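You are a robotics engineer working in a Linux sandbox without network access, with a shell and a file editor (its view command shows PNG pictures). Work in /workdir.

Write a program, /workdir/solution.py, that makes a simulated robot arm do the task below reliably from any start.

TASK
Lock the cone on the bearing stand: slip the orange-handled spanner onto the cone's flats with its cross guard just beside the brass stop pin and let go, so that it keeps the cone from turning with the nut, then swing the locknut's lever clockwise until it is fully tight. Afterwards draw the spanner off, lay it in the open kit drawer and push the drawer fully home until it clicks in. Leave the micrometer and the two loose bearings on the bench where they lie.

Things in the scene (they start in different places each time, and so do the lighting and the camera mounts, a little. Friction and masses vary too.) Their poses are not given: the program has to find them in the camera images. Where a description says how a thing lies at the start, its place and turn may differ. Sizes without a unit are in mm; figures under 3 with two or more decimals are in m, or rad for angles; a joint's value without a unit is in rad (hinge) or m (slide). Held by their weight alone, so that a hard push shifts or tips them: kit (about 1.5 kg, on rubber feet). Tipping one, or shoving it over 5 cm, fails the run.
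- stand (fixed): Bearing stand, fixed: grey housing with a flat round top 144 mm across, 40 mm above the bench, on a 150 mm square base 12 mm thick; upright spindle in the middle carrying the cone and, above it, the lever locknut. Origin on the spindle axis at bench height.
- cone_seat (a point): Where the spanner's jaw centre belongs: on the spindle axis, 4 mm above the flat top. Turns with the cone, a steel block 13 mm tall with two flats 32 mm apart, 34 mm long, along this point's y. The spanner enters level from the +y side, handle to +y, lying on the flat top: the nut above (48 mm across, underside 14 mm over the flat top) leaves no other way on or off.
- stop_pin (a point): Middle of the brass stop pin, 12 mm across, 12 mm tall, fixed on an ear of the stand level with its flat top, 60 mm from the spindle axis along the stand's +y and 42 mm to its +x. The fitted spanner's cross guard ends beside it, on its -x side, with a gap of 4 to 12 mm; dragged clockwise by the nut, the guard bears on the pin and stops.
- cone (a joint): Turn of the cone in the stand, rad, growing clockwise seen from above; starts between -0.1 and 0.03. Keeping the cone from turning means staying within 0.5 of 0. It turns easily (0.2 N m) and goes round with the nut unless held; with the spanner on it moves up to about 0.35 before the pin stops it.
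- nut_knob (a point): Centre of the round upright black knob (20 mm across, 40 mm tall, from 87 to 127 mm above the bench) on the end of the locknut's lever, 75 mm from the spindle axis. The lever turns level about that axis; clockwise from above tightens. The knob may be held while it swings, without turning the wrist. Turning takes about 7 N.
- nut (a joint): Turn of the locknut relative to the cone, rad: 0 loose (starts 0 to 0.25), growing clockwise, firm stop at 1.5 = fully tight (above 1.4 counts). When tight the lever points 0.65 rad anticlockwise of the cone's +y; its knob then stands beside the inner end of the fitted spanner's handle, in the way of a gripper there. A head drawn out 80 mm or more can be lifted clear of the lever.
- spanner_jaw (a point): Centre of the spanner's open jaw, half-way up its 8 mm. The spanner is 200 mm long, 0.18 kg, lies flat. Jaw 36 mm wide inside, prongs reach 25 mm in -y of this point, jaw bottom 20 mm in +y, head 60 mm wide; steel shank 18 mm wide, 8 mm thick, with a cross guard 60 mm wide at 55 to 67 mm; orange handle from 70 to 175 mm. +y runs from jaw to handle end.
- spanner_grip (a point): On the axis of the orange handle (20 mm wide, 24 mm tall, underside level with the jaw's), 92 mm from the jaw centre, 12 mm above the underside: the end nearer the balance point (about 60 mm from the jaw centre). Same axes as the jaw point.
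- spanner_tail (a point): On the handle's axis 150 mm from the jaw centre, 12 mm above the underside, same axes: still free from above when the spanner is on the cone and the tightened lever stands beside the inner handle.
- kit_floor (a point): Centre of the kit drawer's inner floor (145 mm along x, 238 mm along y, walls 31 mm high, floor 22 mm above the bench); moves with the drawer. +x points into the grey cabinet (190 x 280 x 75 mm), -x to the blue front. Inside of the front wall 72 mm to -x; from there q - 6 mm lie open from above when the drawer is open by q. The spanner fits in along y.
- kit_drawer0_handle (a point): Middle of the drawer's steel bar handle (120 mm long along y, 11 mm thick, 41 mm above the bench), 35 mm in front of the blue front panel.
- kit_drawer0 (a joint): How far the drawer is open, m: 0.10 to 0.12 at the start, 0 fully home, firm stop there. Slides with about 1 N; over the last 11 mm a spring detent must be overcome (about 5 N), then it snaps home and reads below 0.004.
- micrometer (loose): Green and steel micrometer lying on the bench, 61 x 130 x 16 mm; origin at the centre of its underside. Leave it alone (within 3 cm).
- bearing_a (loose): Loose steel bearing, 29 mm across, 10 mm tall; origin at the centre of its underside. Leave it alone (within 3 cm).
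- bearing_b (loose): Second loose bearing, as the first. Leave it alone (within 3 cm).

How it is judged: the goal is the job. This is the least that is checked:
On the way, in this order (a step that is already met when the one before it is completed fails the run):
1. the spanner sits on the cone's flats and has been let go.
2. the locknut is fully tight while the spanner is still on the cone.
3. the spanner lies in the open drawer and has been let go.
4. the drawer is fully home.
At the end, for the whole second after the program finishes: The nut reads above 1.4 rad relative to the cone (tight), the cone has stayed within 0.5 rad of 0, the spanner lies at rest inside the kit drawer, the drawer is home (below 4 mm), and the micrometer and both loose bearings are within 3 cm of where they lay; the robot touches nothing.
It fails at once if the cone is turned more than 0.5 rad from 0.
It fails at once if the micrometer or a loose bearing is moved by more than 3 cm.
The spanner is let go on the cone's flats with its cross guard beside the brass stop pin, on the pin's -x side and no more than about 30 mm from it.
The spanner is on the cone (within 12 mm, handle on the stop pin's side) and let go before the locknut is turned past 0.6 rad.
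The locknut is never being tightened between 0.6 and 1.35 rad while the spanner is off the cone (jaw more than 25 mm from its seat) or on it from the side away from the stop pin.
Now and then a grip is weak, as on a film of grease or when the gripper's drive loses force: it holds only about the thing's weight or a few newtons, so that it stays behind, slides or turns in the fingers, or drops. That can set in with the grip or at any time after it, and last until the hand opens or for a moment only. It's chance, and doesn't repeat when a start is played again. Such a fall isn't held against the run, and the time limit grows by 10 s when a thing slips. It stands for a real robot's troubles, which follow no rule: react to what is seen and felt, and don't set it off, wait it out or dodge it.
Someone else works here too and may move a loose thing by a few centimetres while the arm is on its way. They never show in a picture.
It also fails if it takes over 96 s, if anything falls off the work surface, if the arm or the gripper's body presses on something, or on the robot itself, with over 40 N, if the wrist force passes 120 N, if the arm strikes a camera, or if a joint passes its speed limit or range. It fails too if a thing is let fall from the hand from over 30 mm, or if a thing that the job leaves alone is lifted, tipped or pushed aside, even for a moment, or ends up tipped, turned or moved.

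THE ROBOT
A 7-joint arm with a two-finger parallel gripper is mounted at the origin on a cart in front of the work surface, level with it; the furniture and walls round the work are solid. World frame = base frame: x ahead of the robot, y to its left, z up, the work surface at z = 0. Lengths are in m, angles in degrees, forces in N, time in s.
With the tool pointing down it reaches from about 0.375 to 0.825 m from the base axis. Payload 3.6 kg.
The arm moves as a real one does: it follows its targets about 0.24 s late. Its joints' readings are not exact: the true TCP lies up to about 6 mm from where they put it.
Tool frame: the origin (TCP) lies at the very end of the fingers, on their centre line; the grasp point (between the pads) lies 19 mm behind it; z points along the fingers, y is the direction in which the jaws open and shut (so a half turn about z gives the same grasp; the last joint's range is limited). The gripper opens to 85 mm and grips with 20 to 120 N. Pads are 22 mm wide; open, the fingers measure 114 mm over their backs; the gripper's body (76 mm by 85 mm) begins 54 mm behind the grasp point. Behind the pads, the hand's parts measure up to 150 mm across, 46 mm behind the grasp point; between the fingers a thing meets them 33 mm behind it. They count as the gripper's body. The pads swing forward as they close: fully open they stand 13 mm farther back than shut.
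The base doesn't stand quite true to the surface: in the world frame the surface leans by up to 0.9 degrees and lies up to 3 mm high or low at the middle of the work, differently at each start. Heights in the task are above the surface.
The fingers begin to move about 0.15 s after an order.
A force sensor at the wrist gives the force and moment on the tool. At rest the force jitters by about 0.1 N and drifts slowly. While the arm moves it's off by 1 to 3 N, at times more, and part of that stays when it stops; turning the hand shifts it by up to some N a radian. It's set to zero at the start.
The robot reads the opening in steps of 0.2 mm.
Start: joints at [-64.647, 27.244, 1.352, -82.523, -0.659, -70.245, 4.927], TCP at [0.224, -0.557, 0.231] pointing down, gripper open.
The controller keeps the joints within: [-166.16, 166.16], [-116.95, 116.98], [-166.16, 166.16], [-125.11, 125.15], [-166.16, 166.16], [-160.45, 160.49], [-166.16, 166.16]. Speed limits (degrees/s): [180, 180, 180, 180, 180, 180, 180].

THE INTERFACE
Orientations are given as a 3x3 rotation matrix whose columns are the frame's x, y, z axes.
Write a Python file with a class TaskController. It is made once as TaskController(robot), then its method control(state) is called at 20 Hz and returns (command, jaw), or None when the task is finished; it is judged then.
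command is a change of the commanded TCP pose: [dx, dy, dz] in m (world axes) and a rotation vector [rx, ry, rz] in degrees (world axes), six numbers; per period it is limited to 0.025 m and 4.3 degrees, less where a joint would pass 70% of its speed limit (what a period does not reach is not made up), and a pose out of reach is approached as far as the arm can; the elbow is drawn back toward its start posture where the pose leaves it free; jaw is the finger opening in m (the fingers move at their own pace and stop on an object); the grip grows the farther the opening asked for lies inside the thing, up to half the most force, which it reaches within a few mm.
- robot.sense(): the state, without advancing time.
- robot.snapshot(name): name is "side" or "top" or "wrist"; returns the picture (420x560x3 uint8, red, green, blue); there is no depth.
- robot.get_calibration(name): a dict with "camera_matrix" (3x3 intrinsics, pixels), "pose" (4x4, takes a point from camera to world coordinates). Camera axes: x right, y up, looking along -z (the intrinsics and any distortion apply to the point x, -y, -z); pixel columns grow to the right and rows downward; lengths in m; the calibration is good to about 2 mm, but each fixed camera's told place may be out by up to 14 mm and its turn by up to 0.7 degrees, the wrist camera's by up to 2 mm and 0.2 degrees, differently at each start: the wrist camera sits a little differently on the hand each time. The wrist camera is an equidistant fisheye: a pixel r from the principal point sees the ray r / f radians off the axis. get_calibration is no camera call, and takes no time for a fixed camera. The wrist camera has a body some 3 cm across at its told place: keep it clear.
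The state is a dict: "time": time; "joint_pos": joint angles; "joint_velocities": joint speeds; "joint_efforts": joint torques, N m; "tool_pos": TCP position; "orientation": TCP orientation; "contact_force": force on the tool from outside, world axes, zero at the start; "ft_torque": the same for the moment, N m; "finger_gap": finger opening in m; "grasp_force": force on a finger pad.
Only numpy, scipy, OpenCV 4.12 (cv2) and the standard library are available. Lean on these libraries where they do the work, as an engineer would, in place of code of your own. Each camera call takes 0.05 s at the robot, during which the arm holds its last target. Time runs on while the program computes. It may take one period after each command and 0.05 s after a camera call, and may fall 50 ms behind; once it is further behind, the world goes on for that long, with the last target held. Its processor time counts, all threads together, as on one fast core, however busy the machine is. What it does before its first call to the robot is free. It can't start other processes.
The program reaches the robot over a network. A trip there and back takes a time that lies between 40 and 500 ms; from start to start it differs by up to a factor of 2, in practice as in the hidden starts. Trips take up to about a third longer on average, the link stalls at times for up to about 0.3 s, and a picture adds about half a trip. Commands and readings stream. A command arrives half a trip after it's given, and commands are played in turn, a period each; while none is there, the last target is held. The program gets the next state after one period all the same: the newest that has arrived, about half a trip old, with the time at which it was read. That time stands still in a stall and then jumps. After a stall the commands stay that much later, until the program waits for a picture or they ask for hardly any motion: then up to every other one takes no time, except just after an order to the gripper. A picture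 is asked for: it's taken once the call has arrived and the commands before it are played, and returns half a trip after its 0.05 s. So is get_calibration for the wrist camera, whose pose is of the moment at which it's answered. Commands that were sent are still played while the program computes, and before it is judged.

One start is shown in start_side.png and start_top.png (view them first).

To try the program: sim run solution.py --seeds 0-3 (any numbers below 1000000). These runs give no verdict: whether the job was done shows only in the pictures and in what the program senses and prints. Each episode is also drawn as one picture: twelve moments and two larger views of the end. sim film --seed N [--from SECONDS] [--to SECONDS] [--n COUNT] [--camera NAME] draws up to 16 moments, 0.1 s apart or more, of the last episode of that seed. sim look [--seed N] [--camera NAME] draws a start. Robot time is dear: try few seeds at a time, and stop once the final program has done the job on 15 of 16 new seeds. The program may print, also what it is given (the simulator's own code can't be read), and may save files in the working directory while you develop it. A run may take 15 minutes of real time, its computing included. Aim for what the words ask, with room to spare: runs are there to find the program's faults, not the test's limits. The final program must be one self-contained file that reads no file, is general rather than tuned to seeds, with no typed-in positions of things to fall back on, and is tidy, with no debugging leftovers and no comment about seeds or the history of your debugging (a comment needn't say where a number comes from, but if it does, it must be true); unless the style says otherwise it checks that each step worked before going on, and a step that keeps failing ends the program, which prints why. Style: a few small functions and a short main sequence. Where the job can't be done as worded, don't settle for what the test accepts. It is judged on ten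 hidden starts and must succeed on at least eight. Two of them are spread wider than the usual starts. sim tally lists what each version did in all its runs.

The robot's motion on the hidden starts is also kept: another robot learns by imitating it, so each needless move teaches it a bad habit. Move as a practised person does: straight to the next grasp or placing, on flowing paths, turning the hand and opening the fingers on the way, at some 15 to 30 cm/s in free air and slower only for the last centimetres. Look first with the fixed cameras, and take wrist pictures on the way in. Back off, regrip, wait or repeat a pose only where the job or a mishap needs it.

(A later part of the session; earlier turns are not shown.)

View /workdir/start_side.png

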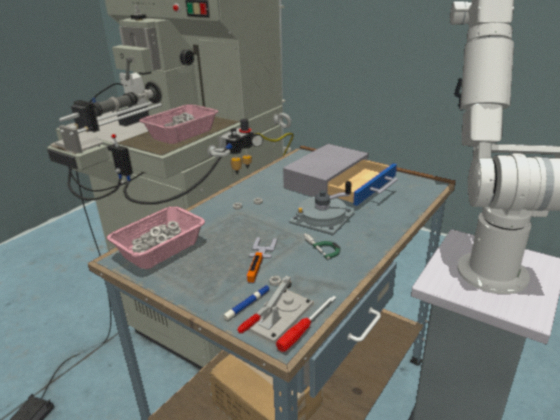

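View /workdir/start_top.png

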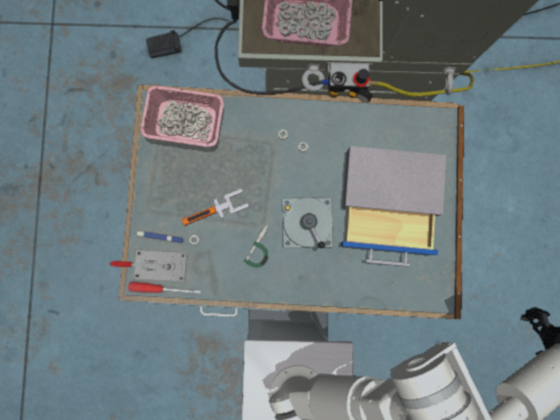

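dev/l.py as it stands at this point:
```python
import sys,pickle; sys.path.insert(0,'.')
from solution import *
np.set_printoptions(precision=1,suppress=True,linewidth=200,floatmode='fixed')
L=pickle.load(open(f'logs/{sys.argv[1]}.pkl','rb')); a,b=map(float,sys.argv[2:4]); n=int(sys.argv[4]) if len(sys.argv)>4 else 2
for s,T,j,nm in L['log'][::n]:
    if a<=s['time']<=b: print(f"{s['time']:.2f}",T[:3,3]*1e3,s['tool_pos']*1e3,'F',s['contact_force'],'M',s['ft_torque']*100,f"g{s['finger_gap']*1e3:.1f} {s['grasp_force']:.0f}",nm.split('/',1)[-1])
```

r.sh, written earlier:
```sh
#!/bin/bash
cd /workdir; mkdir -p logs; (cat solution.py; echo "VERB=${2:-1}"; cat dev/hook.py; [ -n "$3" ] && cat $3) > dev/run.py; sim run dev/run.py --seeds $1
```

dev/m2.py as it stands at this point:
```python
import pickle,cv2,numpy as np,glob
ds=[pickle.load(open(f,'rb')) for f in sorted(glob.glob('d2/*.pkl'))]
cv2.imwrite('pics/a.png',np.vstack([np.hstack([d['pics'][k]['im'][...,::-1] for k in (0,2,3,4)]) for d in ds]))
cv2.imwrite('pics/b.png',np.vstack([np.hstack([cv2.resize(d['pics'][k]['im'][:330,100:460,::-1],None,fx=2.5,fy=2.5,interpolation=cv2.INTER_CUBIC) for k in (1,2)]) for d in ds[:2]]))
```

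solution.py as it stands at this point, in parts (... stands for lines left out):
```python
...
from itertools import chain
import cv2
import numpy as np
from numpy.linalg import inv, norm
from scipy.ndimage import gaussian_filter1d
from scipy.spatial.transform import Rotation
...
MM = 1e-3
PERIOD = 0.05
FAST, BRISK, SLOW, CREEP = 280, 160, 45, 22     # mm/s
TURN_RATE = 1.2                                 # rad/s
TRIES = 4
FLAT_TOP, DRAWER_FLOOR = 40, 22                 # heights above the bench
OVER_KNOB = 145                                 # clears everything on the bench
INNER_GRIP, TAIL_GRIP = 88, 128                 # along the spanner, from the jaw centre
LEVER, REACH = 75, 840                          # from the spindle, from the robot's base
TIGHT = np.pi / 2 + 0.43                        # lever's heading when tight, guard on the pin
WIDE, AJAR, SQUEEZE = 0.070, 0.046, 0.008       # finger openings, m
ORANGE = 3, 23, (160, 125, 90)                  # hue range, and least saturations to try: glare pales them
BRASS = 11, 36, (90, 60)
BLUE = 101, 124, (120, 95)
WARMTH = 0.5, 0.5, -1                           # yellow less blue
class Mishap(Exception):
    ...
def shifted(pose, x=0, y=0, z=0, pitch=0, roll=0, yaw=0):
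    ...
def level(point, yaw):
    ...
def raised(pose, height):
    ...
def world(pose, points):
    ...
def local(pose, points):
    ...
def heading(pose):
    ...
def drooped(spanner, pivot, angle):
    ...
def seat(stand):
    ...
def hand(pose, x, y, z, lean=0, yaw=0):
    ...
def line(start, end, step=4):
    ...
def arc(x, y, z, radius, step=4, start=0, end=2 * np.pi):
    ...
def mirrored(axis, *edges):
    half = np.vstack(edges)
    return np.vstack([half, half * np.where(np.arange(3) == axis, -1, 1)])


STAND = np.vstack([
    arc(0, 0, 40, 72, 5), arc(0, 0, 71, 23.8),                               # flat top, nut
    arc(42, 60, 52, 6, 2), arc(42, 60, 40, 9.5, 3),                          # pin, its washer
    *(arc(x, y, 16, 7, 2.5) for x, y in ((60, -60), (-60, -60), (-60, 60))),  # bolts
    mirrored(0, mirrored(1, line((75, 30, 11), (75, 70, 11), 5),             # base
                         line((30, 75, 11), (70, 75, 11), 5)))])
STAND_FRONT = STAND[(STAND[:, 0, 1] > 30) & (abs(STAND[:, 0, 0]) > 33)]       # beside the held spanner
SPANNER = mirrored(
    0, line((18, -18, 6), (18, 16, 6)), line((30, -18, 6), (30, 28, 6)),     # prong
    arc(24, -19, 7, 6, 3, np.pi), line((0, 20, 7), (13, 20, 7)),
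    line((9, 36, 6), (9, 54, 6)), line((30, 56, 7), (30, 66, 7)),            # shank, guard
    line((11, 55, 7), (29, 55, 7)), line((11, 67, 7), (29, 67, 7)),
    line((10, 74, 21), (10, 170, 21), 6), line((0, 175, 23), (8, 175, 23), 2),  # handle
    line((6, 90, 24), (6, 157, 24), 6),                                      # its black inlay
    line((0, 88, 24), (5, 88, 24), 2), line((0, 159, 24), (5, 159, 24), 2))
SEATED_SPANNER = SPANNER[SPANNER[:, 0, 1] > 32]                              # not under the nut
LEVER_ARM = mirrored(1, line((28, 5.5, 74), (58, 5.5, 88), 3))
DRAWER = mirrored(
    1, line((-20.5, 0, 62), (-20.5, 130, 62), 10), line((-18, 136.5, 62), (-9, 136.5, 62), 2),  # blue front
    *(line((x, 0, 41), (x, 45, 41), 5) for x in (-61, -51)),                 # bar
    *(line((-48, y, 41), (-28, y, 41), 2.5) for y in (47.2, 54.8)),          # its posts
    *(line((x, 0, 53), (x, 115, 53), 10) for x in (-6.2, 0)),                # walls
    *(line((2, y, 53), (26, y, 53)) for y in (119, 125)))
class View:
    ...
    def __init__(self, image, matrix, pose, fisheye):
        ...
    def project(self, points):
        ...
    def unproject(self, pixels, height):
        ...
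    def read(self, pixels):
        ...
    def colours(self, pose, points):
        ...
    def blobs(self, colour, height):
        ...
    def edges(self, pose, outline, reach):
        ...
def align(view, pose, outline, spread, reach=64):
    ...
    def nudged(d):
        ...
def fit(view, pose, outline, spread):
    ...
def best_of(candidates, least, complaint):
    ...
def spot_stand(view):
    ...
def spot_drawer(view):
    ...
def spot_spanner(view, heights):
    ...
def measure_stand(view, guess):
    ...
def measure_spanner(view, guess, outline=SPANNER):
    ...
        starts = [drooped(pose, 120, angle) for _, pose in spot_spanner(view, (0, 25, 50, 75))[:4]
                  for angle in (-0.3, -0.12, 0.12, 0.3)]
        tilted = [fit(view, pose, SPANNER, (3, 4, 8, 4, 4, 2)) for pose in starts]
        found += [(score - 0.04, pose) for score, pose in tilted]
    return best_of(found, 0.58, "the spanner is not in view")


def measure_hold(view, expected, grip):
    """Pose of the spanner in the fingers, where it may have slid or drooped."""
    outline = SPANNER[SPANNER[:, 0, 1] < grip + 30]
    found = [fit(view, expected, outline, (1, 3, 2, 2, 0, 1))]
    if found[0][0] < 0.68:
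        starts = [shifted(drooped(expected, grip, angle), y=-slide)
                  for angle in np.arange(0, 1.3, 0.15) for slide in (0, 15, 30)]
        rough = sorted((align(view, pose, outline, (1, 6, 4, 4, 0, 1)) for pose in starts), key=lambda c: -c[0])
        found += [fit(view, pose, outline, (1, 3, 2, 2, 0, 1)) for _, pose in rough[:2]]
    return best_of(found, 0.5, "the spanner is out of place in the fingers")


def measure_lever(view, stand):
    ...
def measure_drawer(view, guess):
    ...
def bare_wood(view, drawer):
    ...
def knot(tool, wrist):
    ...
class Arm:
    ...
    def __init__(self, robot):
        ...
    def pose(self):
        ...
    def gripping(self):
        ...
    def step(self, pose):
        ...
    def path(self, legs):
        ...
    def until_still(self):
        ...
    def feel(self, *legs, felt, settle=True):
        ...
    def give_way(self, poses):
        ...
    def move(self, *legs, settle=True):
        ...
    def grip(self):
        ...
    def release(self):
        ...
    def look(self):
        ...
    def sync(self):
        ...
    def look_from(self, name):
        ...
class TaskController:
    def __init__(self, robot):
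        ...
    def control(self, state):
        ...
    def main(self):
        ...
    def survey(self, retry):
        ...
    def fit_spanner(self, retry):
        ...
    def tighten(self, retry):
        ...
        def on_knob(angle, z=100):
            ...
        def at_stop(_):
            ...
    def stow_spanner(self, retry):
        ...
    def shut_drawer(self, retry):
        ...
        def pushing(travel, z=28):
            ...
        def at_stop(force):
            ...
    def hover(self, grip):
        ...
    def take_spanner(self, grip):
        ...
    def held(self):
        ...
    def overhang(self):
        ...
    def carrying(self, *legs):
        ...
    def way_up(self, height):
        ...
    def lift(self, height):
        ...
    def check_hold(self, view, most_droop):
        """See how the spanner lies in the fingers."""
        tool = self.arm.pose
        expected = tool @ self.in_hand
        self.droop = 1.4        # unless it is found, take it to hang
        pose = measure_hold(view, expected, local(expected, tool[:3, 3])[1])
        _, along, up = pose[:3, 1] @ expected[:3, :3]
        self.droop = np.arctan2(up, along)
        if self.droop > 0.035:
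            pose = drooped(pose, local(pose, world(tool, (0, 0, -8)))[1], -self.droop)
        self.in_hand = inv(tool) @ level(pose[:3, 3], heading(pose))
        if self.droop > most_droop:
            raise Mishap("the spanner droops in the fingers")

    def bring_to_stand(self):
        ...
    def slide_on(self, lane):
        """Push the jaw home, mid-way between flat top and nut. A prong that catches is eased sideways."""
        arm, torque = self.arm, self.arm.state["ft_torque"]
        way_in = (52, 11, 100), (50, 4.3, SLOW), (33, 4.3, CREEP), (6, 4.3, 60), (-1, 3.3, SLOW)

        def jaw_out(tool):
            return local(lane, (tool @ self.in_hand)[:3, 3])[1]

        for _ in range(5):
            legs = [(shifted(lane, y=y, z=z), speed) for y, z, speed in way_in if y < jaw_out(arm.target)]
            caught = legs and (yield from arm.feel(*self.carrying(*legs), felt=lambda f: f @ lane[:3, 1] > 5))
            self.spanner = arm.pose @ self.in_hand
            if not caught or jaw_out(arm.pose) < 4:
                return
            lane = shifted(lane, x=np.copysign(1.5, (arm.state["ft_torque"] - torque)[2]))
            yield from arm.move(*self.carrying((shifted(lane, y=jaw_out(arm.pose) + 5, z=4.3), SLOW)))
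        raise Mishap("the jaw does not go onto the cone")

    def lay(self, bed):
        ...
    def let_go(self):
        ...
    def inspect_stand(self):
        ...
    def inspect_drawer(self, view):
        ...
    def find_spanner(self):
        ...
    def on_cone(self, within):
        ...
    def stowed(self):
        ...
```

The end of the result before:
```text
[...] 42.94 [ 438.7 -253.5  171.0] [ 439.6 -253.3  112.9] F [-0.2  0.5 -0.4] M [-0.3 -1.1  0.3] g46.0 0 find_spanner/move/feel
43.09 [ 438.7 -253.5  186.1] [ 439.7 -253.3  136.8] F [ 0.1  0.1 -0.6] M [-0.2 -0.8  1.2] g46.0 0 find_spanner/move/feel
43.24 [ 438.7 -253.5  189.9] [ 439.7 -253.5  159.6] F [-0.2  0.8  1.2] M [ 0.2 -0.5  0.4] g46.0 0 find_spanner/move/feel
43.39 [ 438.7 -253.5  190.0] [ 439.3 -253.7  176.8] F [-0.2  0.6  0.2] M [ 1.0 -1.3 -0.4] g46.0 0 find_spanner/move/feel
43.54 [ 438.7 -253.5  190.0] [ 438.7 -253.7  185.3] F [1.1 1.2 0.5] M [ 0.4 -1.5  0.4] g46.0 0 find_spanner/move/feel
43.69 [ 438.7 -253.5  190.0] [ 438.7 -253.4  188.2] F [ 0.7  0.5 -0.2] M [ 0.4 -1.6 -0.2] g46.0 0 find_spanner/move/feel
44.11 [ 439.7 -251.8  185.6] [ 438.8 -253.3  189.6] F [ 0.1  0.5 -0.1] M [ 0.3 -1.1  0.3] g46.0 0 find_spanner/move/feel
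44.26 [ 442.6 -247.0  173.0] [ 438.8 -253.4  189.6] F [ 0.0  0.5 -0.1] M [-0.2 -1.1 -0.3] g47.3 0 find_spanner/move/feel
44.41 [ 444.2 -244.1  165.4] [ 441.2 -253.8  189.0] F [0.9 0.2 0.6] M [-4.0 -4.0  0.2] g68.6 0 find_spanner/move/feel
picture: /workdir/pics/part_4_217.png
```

```bash
cd /workdir && python3 - <<'E'
s=open('solution.py').read()
def rep(a,b):
    global s
    assert s.count(a)==1,a
    s=s.replace(a,b)
rep("def measure_hold(view, expected, grip):","def measure_hold(view, expected, grip, droop):")
rep("found = [fit(view, expected, outline, (1, 3, 2, 2, 0, 1))]","found = [fit(view, drooped(expected, grip, droop), outline, (1, 3, 2, 2, 0, 1))]")
rep('''        self.droop = 1.4        # unless it is found, take it to hang
        pose = measure_hold(view, expected, local(expected, tool[:3, 3])[1])
''','''        last_droop, self.droop = self.droop, 1.4        # unless it is found, take it to hang
        pose = measure_hold(view, expected, local(expected, tool[:3, 3])[1], last_droop)
''')
rep('''        self.in_hand = inv(tool) @ level(pose[:3, 3], heading(pose))
''','''        slip = inv(expected) @ pose
        self.in_hand = self.in_hand @ level(slip[:3, 3], heading(slip))
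''')
rep("> 33)]       # beside","> 33)]      # beside")
open('solution.py','w').write(s)
E
sim run solution.py --seeds 100-103
```

```text
seed 100: ran (38.13 s, 0.49 s of it while the program computed)
  peaks (forces smoothed over 0.04 s; joint_speed as a share of its limit): {'wrist_N': 19.38, 'joint_speed': 0.38}
  printed:
    Done: nut tight, spanner in the drawer, drawer home.
seed 101: ran (47.57 s, 0.72 s of it while the program computed)
  peaks (forces smoothed over 0.04 s; joint_speed as a share of its limit): {'wrist_N': 18.83, 'joint_speed': 0.39}
  printed:
    fit_spanner: the spanner does not sit on the cone
    Done: nut tight, spanner in the drawer, drawer home.
seed 102: ran (40.22 s, 0.71 s of it while the program computed)
  peaks (forces smoothed over 0.04 s; joint_speed as a share of its limit): {'wrist_N': 22.42, 'joint_speed': 0.39}; upsets: ['spanner was moved 26 mm at 3.2 s']
  printed:
    Done: nut tight, spanner in the drawer, drawer home.
seed 103: ran (39.24 s, 0.49 s of it while the program computed)
  peaks (forces smoothed over 0.04 s; joint_speed as a share of its limit): {'wrist_N': 27.03, 'joint_speed': 0.4}; upsets: ['spanner was moved 18 mm at 2.9 s']
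  printed:
    Done: nut tight, spanner in the drawer, drawer home.
seed 100 drawn, picture: /workdir/pics/film_62_100.png
seed 101 drawn, picture: /workdir/pics/film_62_101.png
seed 102 drawn, picture: /workdir/pics/film_62_102.png
seed 103 drawn, picture: /workdir/pics/film_62_103.png
4 run
```

View /workdir/pics/film_62_101.png

```bash
cd /workdir && sim film --seed 101 --from 9.5 --to 24.5 --n 16 --camera wrist
```

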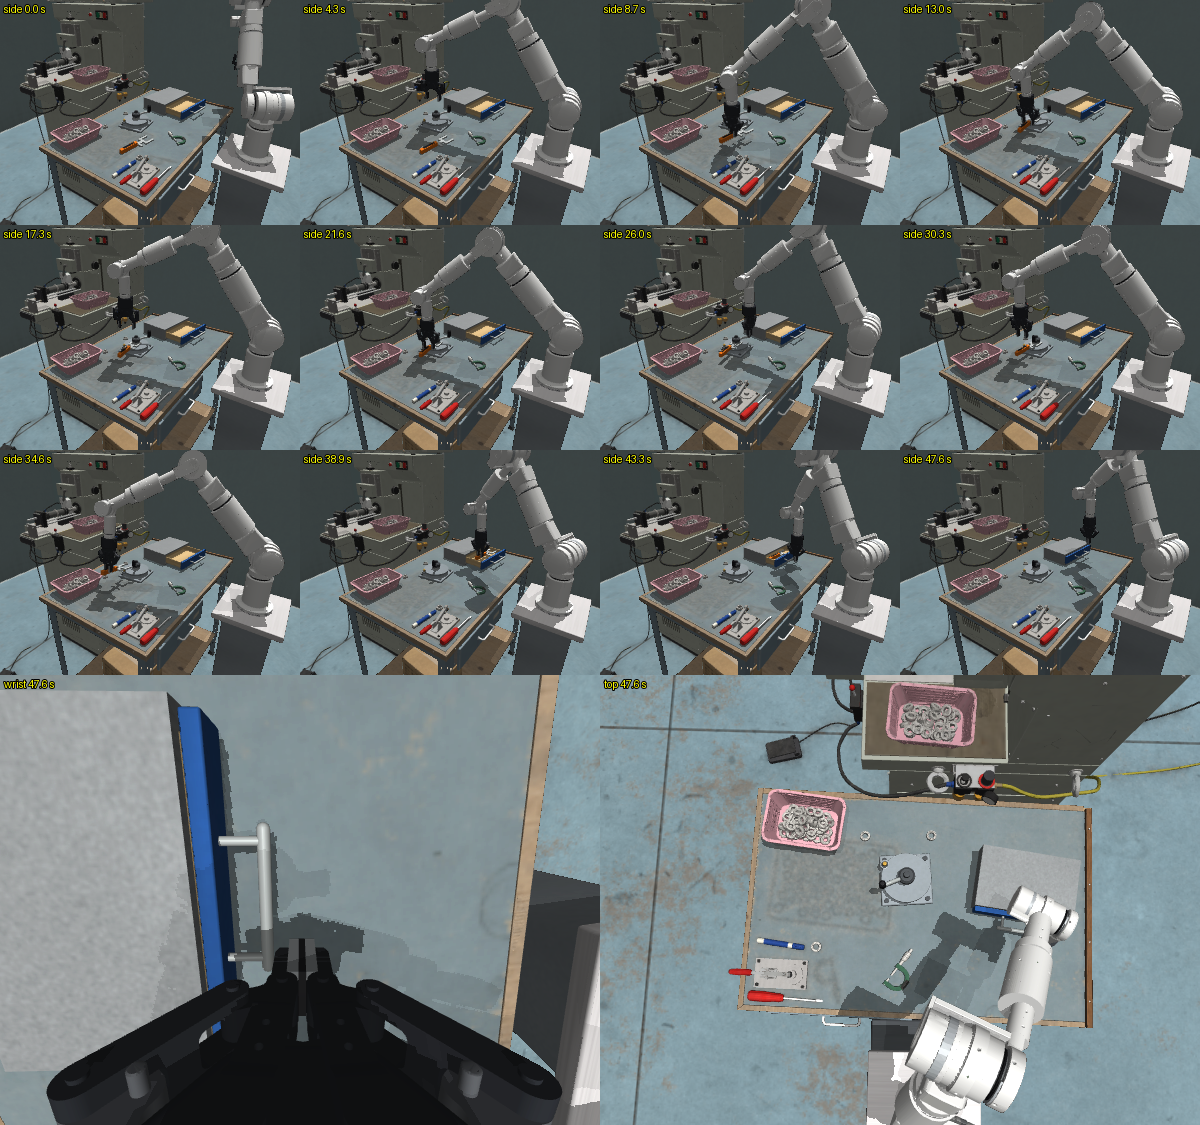

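```text
picture: /workdir/pics/part_5_101.png
```

View /workdir/pics/part_5_101.png

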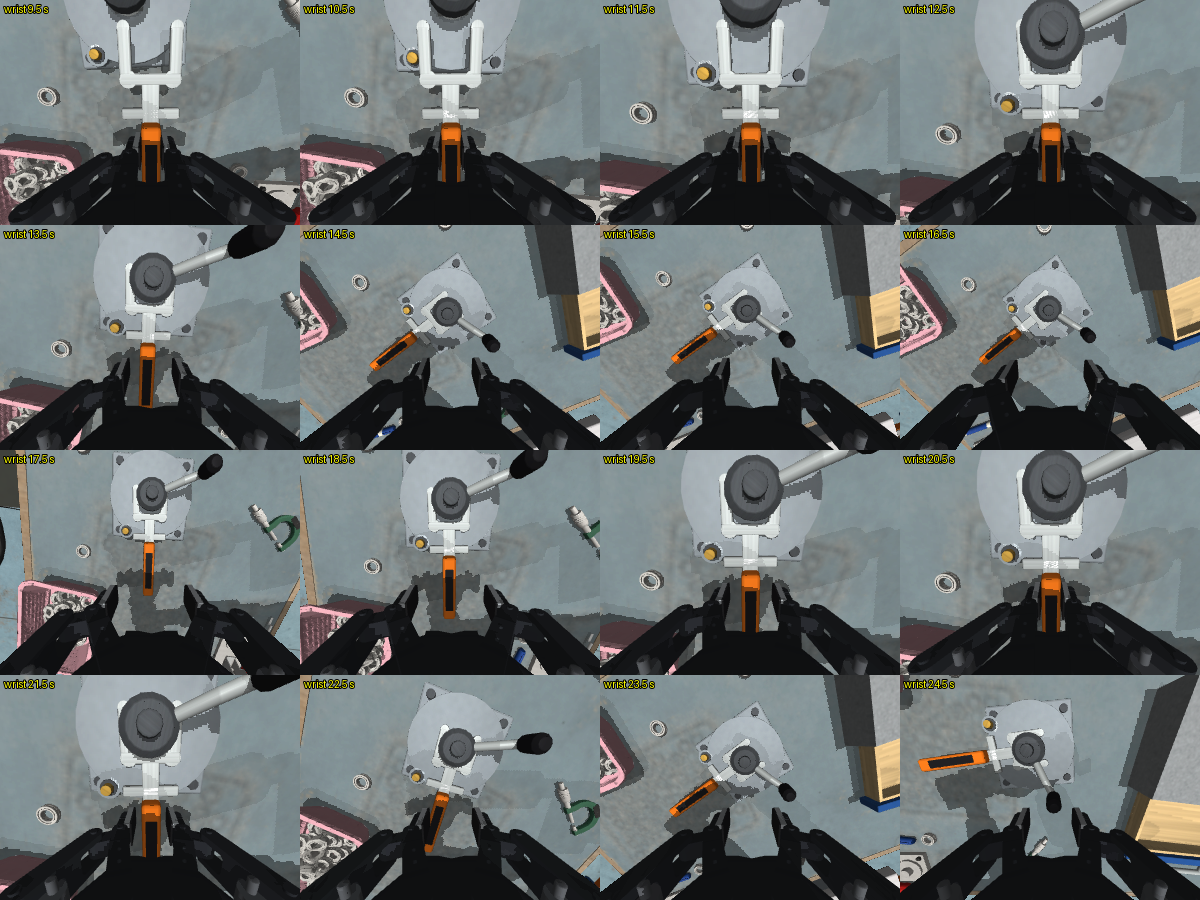

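```bash
cd /workdir && dev/r.sh 101 2 | grep -v drawn | head -24
```

```text
seed 101: ran (39.33 s, 0.5 s of it while the program computed)
  peaks (forces smoothed over 0.04 s; joint_speed as a share of its limit): {'wrist_N': 19.3, 'joint_speed': 0.38}
  printed:
      t=4.0 v0 n=284 sc=0.67 [644.7  69.8  -1.4] [0.  0.  4.1]  d [ 0.3  1.3 -1.4] [ 0.   0.  -0.4]
      t=5.9 v1 n=156 sc=0.84 [502.3 173.1  -4.1] [ -0.    0.  -12.2]  d [ 0.2 -0.6 -2.6] [-0.  -0.   0.2]
      t=5.9 v1 n=156 sc=0.84 [502.3 173.2  -4. ] [  0.   -0.  -12.2]  d [ 0.4  0.1 -2.6] [0.  0.  0.1]
      t=8.7 v2 n=116 sc=0.82 [500.3 176.1  46.6] [  1.2  -0.1 -11.7]  d [-2.2  2.4 -4.9] [1.2 0.  0.7]
      hold t=8.7 droop 1.2 [-2.2  2.4 -4.9] [-0.   0.   0.7] sc 0.82
      t=10.1 v3 n=116 sc=0.83 [637.2 130.3  72.2] [-0.2 -0.   6.7]  d [ 0.2 -0.4  3.3] [-1.4  0.   0.1]
      hold t=10.1 droop -0.2 [ 0.2 -0.2  1.5] [-0.  -0.   0.1] sc 0.83
      t=10.1 v3 n=102 sc=0.70 [642.9  69.5  -3.1] [0.  0.  3.7]  d [-1.8 -0.1 -1.7] [ 0.   0.  -0.4]
      slide 2.4s [array([-0.7, 47.9,  4.7]), array([-1.1, 38. ,  2.4]), array([-0.8, 23.7,  2.3])] [-0.5  8.3  1.6] Fmax [ 1.   3.  11.6]
      t=14.8 v4 n=284 sc=0.64 [642.   67.3  -1.3] [-0.  -0.   4.3]  d [ 0.   0.4 -1.3] [-0.   0.   0.2]
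      t=14.8 v4 n=98 sc=0.87 [640.5  74.2  38.2] [0. 0. 7.]  d [-0.7  6.9 -0.5] [0.  0.  0.7]
      t=14.8 v4 n=98 sc=0.87 [640.2  74.3  37.7] [0.  0.  6.8]  d [ 0.5  0.1 -1. ] [ 0.  -0.   0.3]
       measure_lever 1.98
    log 642_67
      t=22.2 v5 n=98 sc=0.88 [643.   78.   37.2] [ 0.  -0.  -1.6]  d [ 0.8 10.7 -1.5] [ 0.  -0.  -0.2]
      t=22.2 v5 n=98 sc=0.88 [644.6  78.   37. ] [ 0.  -0.  -0.9]  d [-0.   0.2 -1.7] [ 0. -0. -0.]
       measure_lever 0.36
      t=26.1 v6 n=146 sc=0.87 [647.4 192.4 136.1] [ 2.3 -0.1 -0.1]  d [-0.3 -0.5  0.8] [-0.1  0.   0.8]
      hold t=26.1 droop -0.1 [-0.3 -0.5  0.8] [ 0.  -0.   0.8] sc 0.87
      t=28.9 v7 n=146 sc=0.91 [ 468.3 -302.4  144. ] [-0.3  0.  -7.9]  d [-0.1 -0.2  0.6] [-0.2 -0.  -0.1]
      hold t=28.9 droop -0.3 [-0.1 -0.2  0.9] [-0.   0.  -0.1] sc 0.91
```

```bash
cd /workdir && python3 dev/l.py 642_67 10.6 13.6 2
```

```text
10.61 [629.5 208.7  55.0] [629.5 217.4  76.3] F [ 1.5  1.0 -2.6] M [ 9.2 -1.6  4.6] g18.4 65 slide_on/slide_on/feel
10.71 [629.6 207.0  52.4] [628.6 216.2  69.5] F [ 1.1 -0.0 -3.0] M [8.2 0.9 2.9] g18.4 65 slide_on/slide_on/feel
10.81 [629.8 204.9  51.7] [627.9 214.8  62.7] F [ 1.2  0.1 -3.1] M [7.9 1.9 3.8] g18.4 65 slide_on/slide_on/feel
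10.91 [630.0 202.8  51.6] [627.5 213.6  57.6] F [ 1.1  0.7 -3.0] M [7.5 1.3 4.2] g18.4 65 slide_on/slide_on/feel
11.01 [630.2 200.6  51.6] [627.2 212.6  54.5] F [ 1.2  0.5 -2.7] M [9.1 1.6 3.1] g18.4 65 slide_on/slide_on/feel
11.11 [630.5 198.4  51.6] [627.3 210.8  52.9] F [ 1.3  0.4 -1.8] M [ 3.0 -1.1  4.4] g18.4 65 slide_on/slide_on/feel
11.21 [630.7 196.2  51.6] [627.8 208.4  52.4] F [ 0.1  1.1 -0.2] M [-6.6 -6.5  1.7] g18.4 65 slide_on/slide_on/feel
11.31 [630.9 193.8  51.6] [628.1 206.0  52.0] F [0.3 1.1 1.0] M [-14.8  -9.2   3.5] g18.4 66 slide_on/slide_on/feel
11.41 [631.2 190.7  51.6] [628.4 203.5  51.6] F [0.6 1.7 2.6] M [-21.3 -12.6   3.8] g18.4 66 slide_on/slide_on/feel
11.51 [631.7 186.2  51.6] [628.5 201.1  51.2] F [0.4 1.8 3.4] M [-27.4 -16.1   5.3] g18.4 66 slide_on/slide_on/feel
11.61 [632.2 180.7  51.6] [628.5 199.1  50.8] F [0.7 1.6 4.2] M [-36.8 -20.9   6.8] g18.4 66 slide_on/slide_on/feel
11.71 [632.8 174.8  51.6] [628.1 197.9  50.3] F [0.4 1.6 5.9] M [-46.7 -28.1   5.4] g18.4 66 slide_on/slide_on/feel
11.81 [633.4 169.0  51.5] [627.9 196.0  49.7] F [0.2 3.3 9.0] M [-54.5 -26.4   4.3] g18.4 67 slide_on/slide_on/feel
11.91 [633.9 163.9  51.3] [628.6 190.2  49.4] F [-0.0  3.0  9.1] M [-64.7 -26.2   5.3] g18.4 67 slide_on/slide_on/feel
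12.01 [634.3 160.1  50.9] [629.3 184.6  49.4] F [-0.1  3.1  8.9] M [-63.0 -28.5   4.1] g18.4 67 slide_on/slide_on/feel
12.11 [634.5 158.1  50.7] [630.0 178.9  49.3] F [0.3 3.1 8.8] M [-62.3 -27.6   3.7] g18.4 67 slide_on/slide_on/feel
12.21 [634.5 157.5  50.6] [630.8 173.4  49.2] F [-0.1  2.8  8.7] M [-63.1 -25.9   4.6] g18.4 67 slide_on/slide_on/feel
12.31 [634.5 157.5  50.6] [631.3 169.4  49.0] F [0.9 2.7 8.8] M [-67.2 -28.4   6.2] g18.4 67 slide_on/slide_on/feel
12.41 [634.5 157.5  50.6] [631.3 167.2  48.6] F [1.0 2.8 6.3] M [-52.7 -33.5  10.8] g18.4 66 slide_on/slide_on/feel
12.51 [634.5 157.5  50.6] [631.3 166.1  48.5] F [0.7 2.7 7.1] M [-52.9 -29.6   7.6] g18.4 66 let_go/release
12.61 [634.5 157.5  50.6] [631.3 165.7  48.4] F [0.8 3.1 7.4] M [-53.8 -28.6   7.6] g18.4 67 let_go/release
12.71 [634.5 157.5  50.6] [631.4 165.5  48.5] F [0.4 2.9 7.7] M [-54.6 -29.4   6.6] g18.4 67 let_go/release
12.81 [634.5 157.5  50.9] [630.2 164.6  47.7] F [0.9 0.8 0.2] M [-0.0  3.2  3.1] g31.8 0 inspect_stand/move/feel
12.91 [634.5 157.5  53.7] [631.0 162.2  47.7] F [ 1.1  0.7 -0.1] M [ 2.4 -2.1  2.5] g45.5 0 inspect_stand/move/feel
13.01 [634.5 157.5  61.7] [632.0 158.5  48.2] F [ 1.4  0.8 -0.1] M [ 1.5 -1.7  2.9] g46.0 0 inspect_stand/move/feel
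13.11 [634.4 157.1  74.6] [632.1 158.5  49.7] F [ 0.9  0.6 -0.4] M [1.4 0.3 2.6] g46.0 0 inspect_stand/move/feel
13.21 [633.3 155.1  88.6] [630.9 158.0  53.0] F [ 0.9  0.5 -0.7] M [1.5 2.9 4.5] g46.0 0 inspect_stand/move/feel
13.31 [630.8 150.2 100.2] [631.3 158.4  61.1] F [ 0.8  1.0 -0.3] M [2.3 0.6 2.4] g46.0 0 inspect_stand/move/feel
13.41 [627.0 142.7 109.6] [631.4 158.7  72.6] F [ 1.2 -0.4  0.8] M [ 0.0 -0.1  2.5] g46.0 0 inspect_stand/move/feel
13.51 [622.6 134.0 118.1] [630.0 159.8  84.3] F [ 0.1 -0.6  0.4] M [0.8 0.1 1.6] g46.0 0 inspect_stand/move/feel
```

```bash
cd /workdir && python3 - <<'E'
import pickle,glob,os,numpy as np
for f in sorted(glob.glob('logs/*.pkl'),key=os.path.getmtime):
    L=[l for l in pickle.load(open(f,'rb'))['log'] if 'slide_on' in l[3]]
    if not L or len(L)>70: continue
    F=np.array([l[0]['contact_force']-L[0][0]['contact_force'] for l in L]); e=(L[-1][0]['tool_pos']-L[-1][1][:3,3])*1e3
    print(f,'Fz %.1f %.1f'%(F[:,2].min(),F[:,2].max()),'Fy %.1f'%F[:,1].max(),e.round(1))
E
```

```text
logs/522_7.pkl Fz -0.3 5.9 Fy 1.1 [-0.2  1.4 -0.3]
logs/616_15.pkl Fz -1.3 0.4 Fy 0.8 [-0.  -0.2  0.3]
logs/606_-27.pkl Fz -0.4 5.0 Fy 1.0 [-0.2  2.6 -0.2]
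logs/622_3.pkl Fz -0.3 3.9 Fy 0.7 [-0.5  1.9 -0.7]
logs/628_160.pkl Fz -0.6 0.8 Fy 3.6 [ 0.8 -0.9  0.2]
logs/668_34.pkl Fz -0.9 2.3 Fy 0.7 [-0.3  1.9 -0.2]
logs/590_-37.pkl Fz -0.6 0.9 Fy 0.9 [-1.2  3.1 -0.1]
logs/663_36.pkl Fz -0.6 2.0 Fy 0.8 [-0.9  4.4  0.1]
logs/668_33.pkl Fz -0.6 0.9 Fy 0.0 [-0.2  2.1 -0.1]
logs/540_35.pkl Fz -1.0 0.6 Fy 0.6 [0.4 0.3 0.1]
logs/586_15.pkl Fz -0.3 5.4 Fy 1.1 [ 0.   2.3 -0.2]
logs/502_71.pkl Fz -0.3 1.5 Fy 0.6 [0.3 2.2 0. ]
logs/624_78.pkl Fz -1.2 1.1 Fy 0.9 [-0.1  2.   0.1]
logs/567_54.pkl Fz -0.1 0.9 Fy 1.6 [ 0.5 -0.9 -0.1]
logs/501_70.pkl Fz -0.5 6.7 Fy 2.2 [-0.   1.1  0.1]
logs/583_20.pkl Fz -0.4 0.9 Fy 0.0 [-0.   2.2 -0.2]
logs/541_98.pkl Fz -0.8 0.7 Fy 0.9 [-0.8  1.8 -0.5]
logs/605_32.pkl Fz -0.1 2.0 Fy 3.2 [-0.6  1.9 -0.2]
logs/621_63.pkl Fz -0.6 1.2 Fy 0.7 [ 1.1 -1.   0.6]
logs/549_74.pkl Fz -1.3 12.0 Fy 2.5 [ 0.7  2.6 -0.7]
logs/640_83.pkl Fz -0.6 4.1 Fy 1.6 [ 0.7 -1.7 -0.2]
logs/642_67.pkl Fz -0.8 11.6 Fy 2.9 [-3.2  9.1 -2.1]
```

```bash
cd /workdir && python3 - <<'E'
s=open('solution.py').read()
def rep(a,b):
    global s
    assert s.count(a)==1,a
    s=s.replace(a,b)
rep("way_in = (52, 11, 100), (50, 4.3, SLOW), (33, 4.3, CREEP), (6, 4.3, 60), (-1, 3.3, SLOW)","way_in = (52, 11, 100), (50, 4.8, SLOW), (33, 4.8, CREEP), (6, 4.8, 60), (-1.5, 4.3, SLOW)")
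rep('''            self.spanner = arm.pose @ self.in_hand
            if not caught or jaw_out(arm.pose) < 4:
                return
            lane = shifted(lane, x=np.copysign(1.5, (arm.state["ft_torque"] - torque)[2]))
            yield from arm.move(*self.carrying((shifted(lane, y=jaw_out(arm.pose) + 5, z=4.3), SLOW)))
''','''            self.spanner, short = arm.pose @ self.in_hand, jaw_out(arm.pose)
            if short < 4:
                return
            if caught:
                lane = shifted(lane, x=np.copysign(1.5, (arm.state["ft_torque"] - torque)[2]))
                nudge = shifted(lane, y=short + 5, z=4.8)
            else:       # friction on the flat top holds it back
                nudge = shifted(self.held, y=-short / 2, z=1)
            yield from arm.move(*self.carrying((nudge, SLOW)))
''')
open('solution.py','w').write(s)
E
sim run solution.py --seeds 104-107
```

```text
seed 104: ran (46.66 s, 0.67 s of it while the program computed)
  peaks (forces smoothed over 0.04 s; joint_speed as a share of its limit): {'wrist_N': 21.42, 'joint_speed': 0.39}
  printed:
    fit_spanner: it slipped out of the fingers
    Done: nut tight, spanner in the drawer, drawer home.
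seed 105: ran (41.88 s, 0.53 s of it while the program computed)
  peaks (forces smoothed over 0.04 s; joint_speed as a share of its limit): {'wrist_N': 21.36, 'joint_speed': 0.38}; upsets: ['spanner was moved 29 mm at 4.9 s']
  printed:
    Done: nut tight, spanner in the drawer, drawer home.
seed 106: ran (40.88 s, 0.5 s of it while the program computed)
  peaks (forces smoothed over 0.04 s; joint_speed as a share of its limit): {'wrist_N': 25.91, 'joint_speed': 0.41}
  printed:
    Done: nut tight, spanner in the drawer, drawer home.
seed 107: ran (40.17 s, 0.47 s of it while the program computed)
  peaks (forces smoothed over 0.04 s; joint_speed as a share of its limit): {'wrist_N': 21.96, 'joint_speed': 0.4}
  printed:
    Done: nut tight, spanner in the drawer, drawer home.
seed 104 drawn, picture: /workdir/pics/film_67_104.png
seed 105 drawn, picture: /workdir/pics/film_67_105.png
seed 106 drawn, picture: /workdir/pics/film_67_106.png
seed 107 drawn, picture: /workdir/pics/film_67_107.png
4 run
```

View /workdir/pics/film_67_104.png

```bash
cd /workdir && sim run solution.py --seeds 108-113
```

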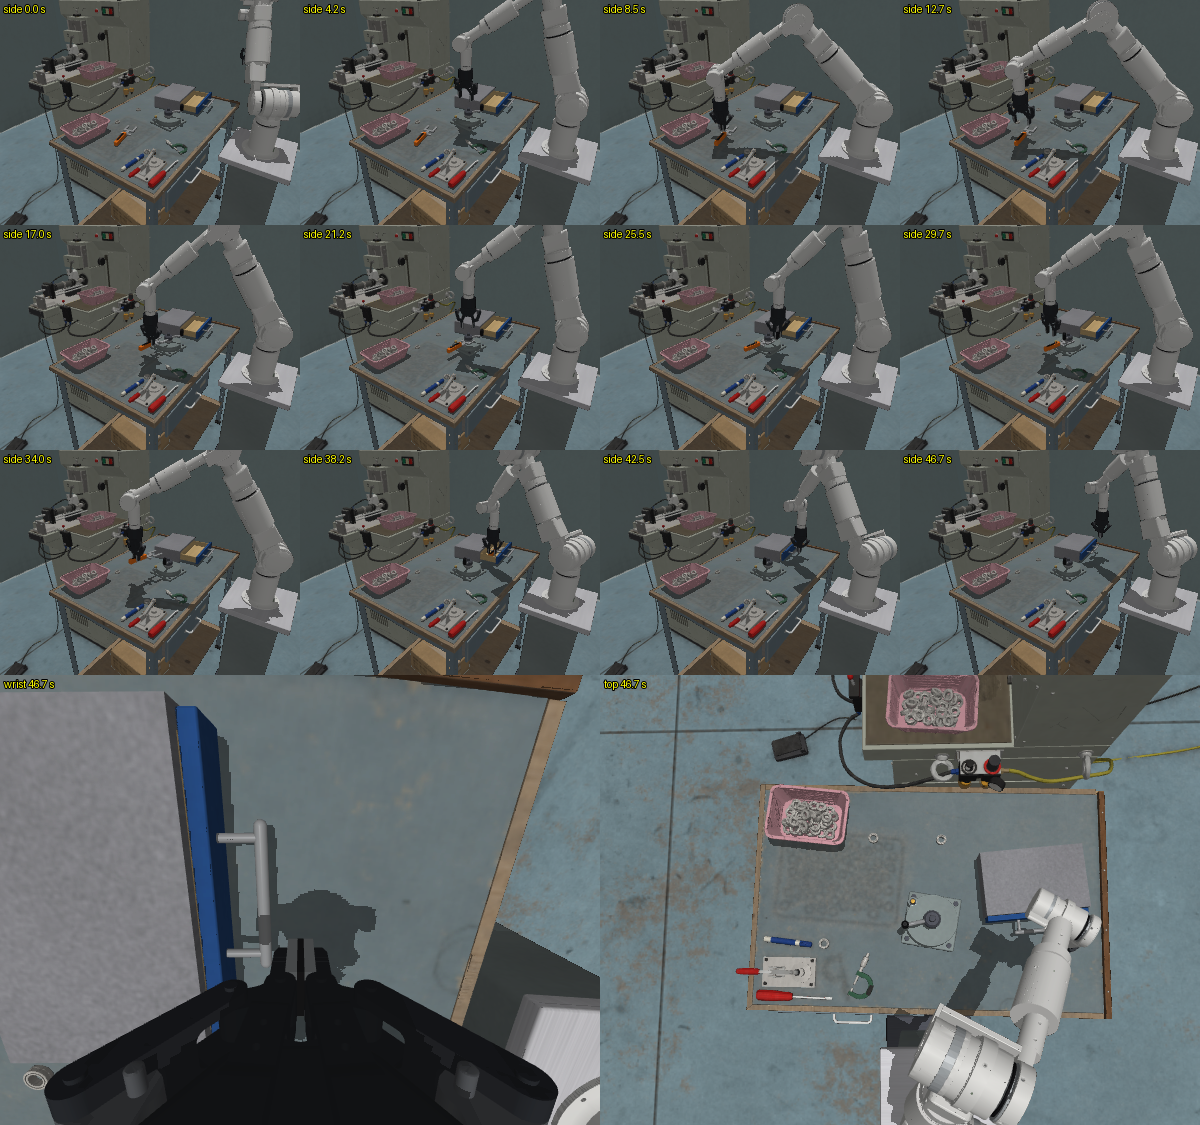

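```text
seed 108: ran (38.88 s, 0.44 s of it while the program computed)
  peaks (forces smoothed over 0.04 s; joint_speed as a share of its limit): {'wrist_N': 26.42, 'joint_speed': 0.4}; upsets: ['spanner was moved 27 mm at 2.9 s']
  printed:
    Done: nut tight, spanner in the drawer, drawer home.
seed 109: ran (38.79 s, 0.48 s of it while the program computed)
  peaks (forces smoothed over 0.04 s; joint_speed as a share of its limit): {'wrist_N': 17.76, 'joint_speed': 0.39}
  printed:
    Done: nut tight, spanner in the drawer, drawer home.
seed 110: ran (39.57 s, 0.48 s of it while the program computed)
  peaks (forces smoothed over 0.04 s; joint_speed as a share of its limit): {'wrist_N': 22.82, 'joint_speed': 0.39}
  printed:
    Done: nut tight, spanner in the drawer, drawer home.
seed 111: ran (39.38 s, 0.47 s of it while the program computed)
  peaks (forces smoothed over 0.04 s; joint_speed as a share of its limit): {'wrist_N': 18.2, 'joint_speed': 0.39}
  printed:
    Done: nut tight, spanner in the drawer, drawer home.
seed 112: ran (40.8 s, 0.39 s of it while the program computed)
  peaks (forces smoothed over 0.04 s; joint_speed as a share of its limit): {'wrist_N': 16.6, 'joint_speed': 0.38}
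  printed:
    Done: nut tight, spanner in the drawer, drawer home.
seed 113: ran (40.37 s, 0.62 s of it while the program computed)
  peaks (forces smoothed over 0.04 s; joint_speed as a share of its limit): {'wrist_N': 20.61, 'joint_speed': 0.39}
  printed:
    Done: nut tight, spanner in the drawer, drawer home.
seed 108 drawn, picture: /workdir/pics/film_73_108.png
seed 109 drawn, picture: /workdir/pics/film_73_109.png
seed 110 drawn, picture: /workdir/pics/film_73_110.png
seed 111 drawn, picture: /workdir/pics/film_73_111.png
seed 112 drawn, picture: /workdir/pics/film_73_112.png
seed 113 drawn, picture: /workdir/pics/film_73_113.png
6 run
```

```bash
cd /workdir && sim run solution.py --seeds 114-119
```

```text
seed 114: ran (38.25 s, 0.48 s of it while the program computed)
  peaks (forces smoothed over 0.04 s; joint_speed as a share of its limit): {'wrist_N': 18.17, 'joint_speed': 0.39}
  printed:
    Done: nut tight, spanner in the drawer, drawer home.
seed 115: ran (39.59 s, 0.53 s of it while the program computed)
  peaks (forces smoothed over 0.04 s; joint_speed as a share of its limit): {'wrist_N': 22.63, 'joint_speed': 0.39}
  printed:
    Done: nut tight, spanner in the drawer, drawer home.
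seed 116: ran (41.61 s, 0.47 s of it while the program computed)
  peaks (forces smoothed over 0.04 s; joint_speed as a share of its limit): {'wrist_N': 19.65, 'joint_speed': 0.39}
  printed:
    Done: nut tight, spanner in the drawer, drawer home.
seed 117: ran (39.3 s, 0.44 s of it while the program computed)
  peaks (forces smoothed over 0.04 s; joint_speed as a share of its limit): {'wrist_N': 21.41, 'joint_speed': 0.41}; upsets: ['spanner was moved 29 mm at 3.1 s']
  printed:
    Done: nut tight, spanner in the drawer, drawer home.
seed 118: ran (42.31 s, 0.97 s of it while the program computed)
  peaks (forces smoothed over 0.04 s; joint_speed as a share of its limit): {'wrist_N': 20.3, 'joint_speed': 0.4}; upsets: ['spanner was moved 15 mm at 4.6 s']
  printed:
    Done: nut tight, spanner in the drawer, drawer home.
seed 119: ran (40.28 s, 0.4 s of it while the program computed)
  peaks (forces smoothed over 0.04 s; joint_speed as a share of its limit): {'wrist_N': 19.34, 'joint_speed': 0.39}; upsets: ['spanner was moved 27 mm at 3.6 s']
  printed:
    Done: nut tight, spanner in the drawer, drawer home.
seed 114 drawn, picture: /workdir/pics/film_79_114.png
seed 115 drawn, picture: /workdir/pics/film_79_115.png
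seed 116 drawn, picture: /workdir/pics/film_79_116.png
seed 117 drawn, picture: /workdir/pics/film_79_117.png
seed 118 drawn, picture: /workdir/pics/film_79_118.png
seed 119 drawn, picture: /workdir/pics/film_79_119.png
6 run
```

```bash
cd /workdir && python3 - <<'E'
import cv2,glob,numpy as np
T=[]
for s in range(104,120):
    im=cv2.imread(glob.glob(f'pics/film_*_{s}.png')[-1])
    t=np.hstack([cv2.resize(im[690:990,100:320],(170,232)),cv2.resize(im[770:1030,740:1130],(348,232))]); cv2.putText(t,str(s),(4,20),0,.7,(0,0,255),2); T.append(t)
cv2.imwrite('pics/a.png',np.vstack([np.hstack(T[i:i+4]) for i in range(0,16,4)]))
E
sim tally | tail -8; grep -n -i "seed\|debug\|open(\|import" solution.py; wc -l solution.py
```

View /workdir/pics/a.png

```text
version 15, dev/run.py: 1 runs, on seeds 20; peak wrist force 0 N, highest fall 0 mm, largest shift of a thing to be left alone 0 mm
version 16, dev/run.py: 4 runs, on seeds 20,214,243,265; peak wrist force 23 N, highest fall 1 mm, largest shift of a thing to be left alone 0 mm
version 17, dev/run.py: 1 runs, on seeds 224; peak wrist force 22 N, highest fall 1 mm, largest shift of a thing to be left alone 0 mm
version 18, dev/run.py: 1 runs, on seeds 234; peak wrist force 21 N, highest fall 1 mm, largest shift of a thing to be left alone 0 mm
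version 19, dev/run.py: 1 runs, on seeds 217; peak wrist force 24 N, highest fall 107 mm, largest shift of a thing to be left alone 0 mm
version 20, solution.py: 4 runs, on seeds 100-103; peak wrist force 27 N, highest fall 2 mm, largest shift of a thing to be left alone 0 mm
version 21, dev/run.py: 1 runs, on seeds 101; peak wrist force 19 N, highest fall 0 mm, largest shift of a thing to be left alone 0 mm
version 22, solution.py as it stands: 16 runs, on seeds 104-119; peak wrist force 26 N, highest fall 1 mm, largest shift of a thing to be left alone 0 mm
8:from itertools import chain
10:import cv2
11:import numpy as np
12:from numpy.linalg import inv, norm
13:from scipy.ndimage import gaussian_filter1d
14:from scipy.spatial.transform import Rotation
755 solution.py
```

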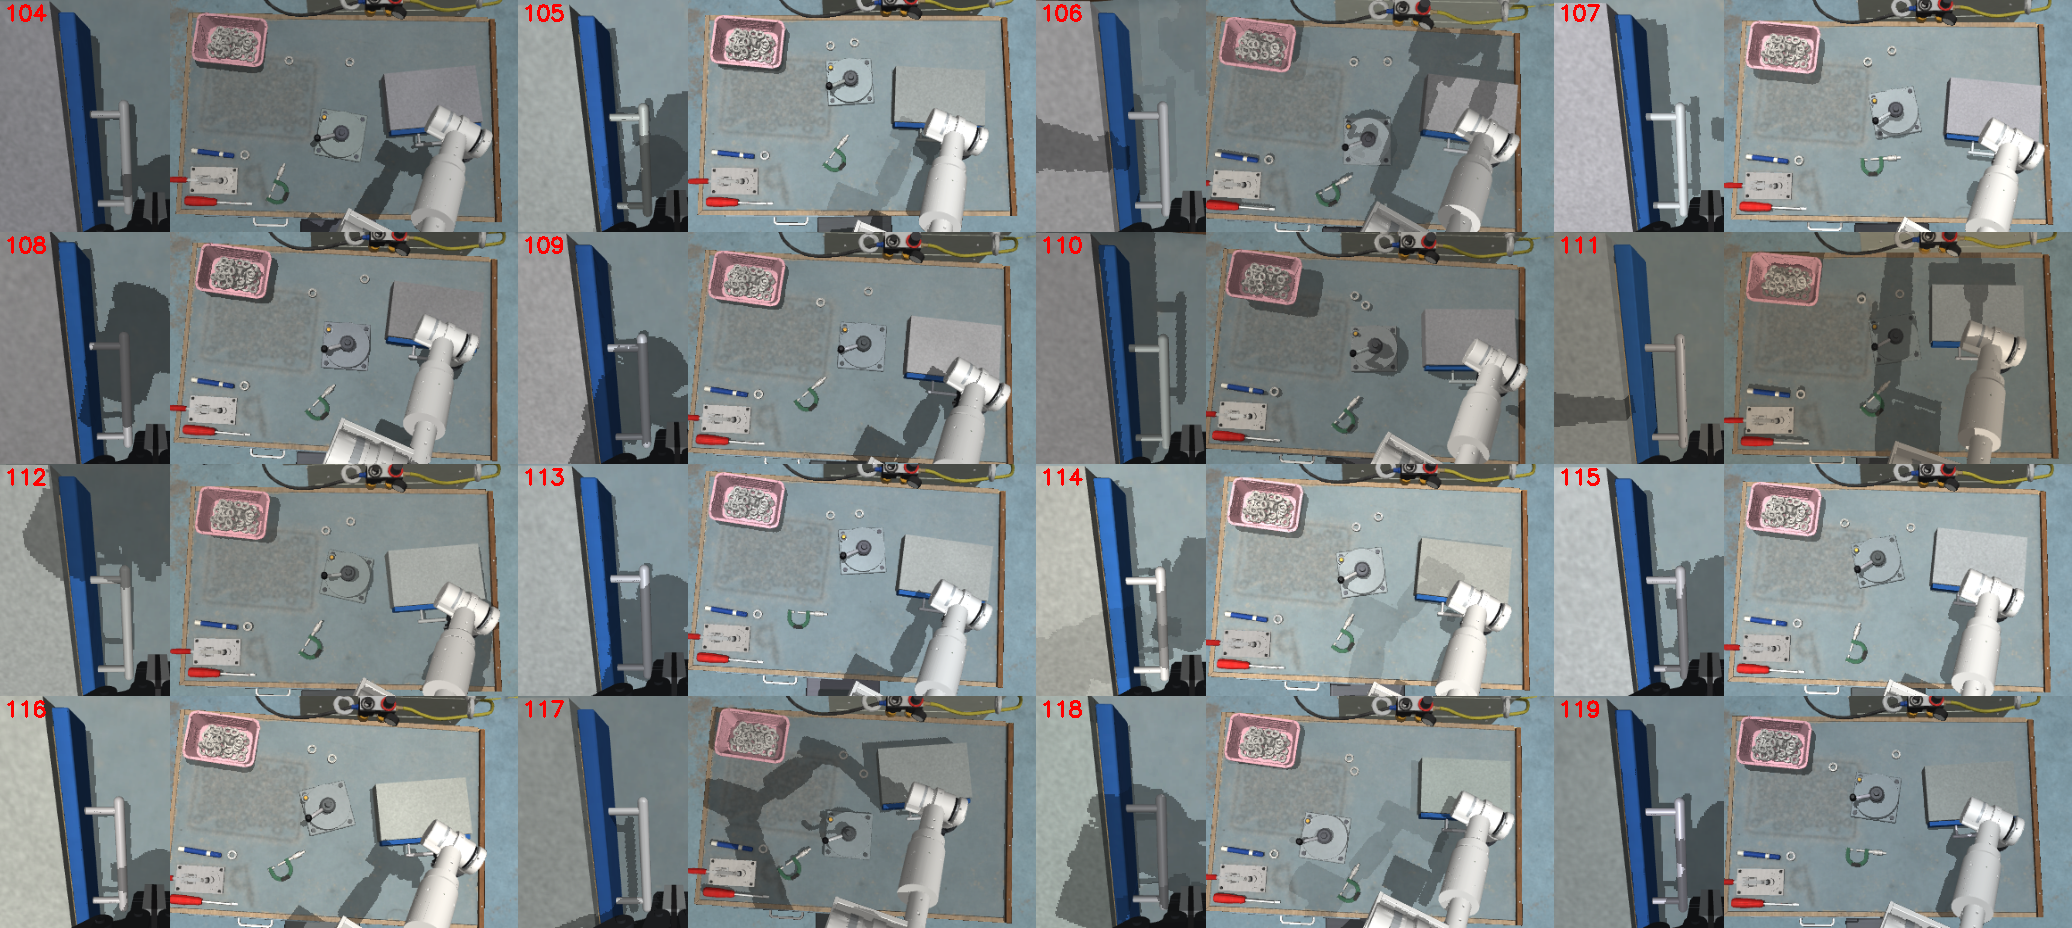

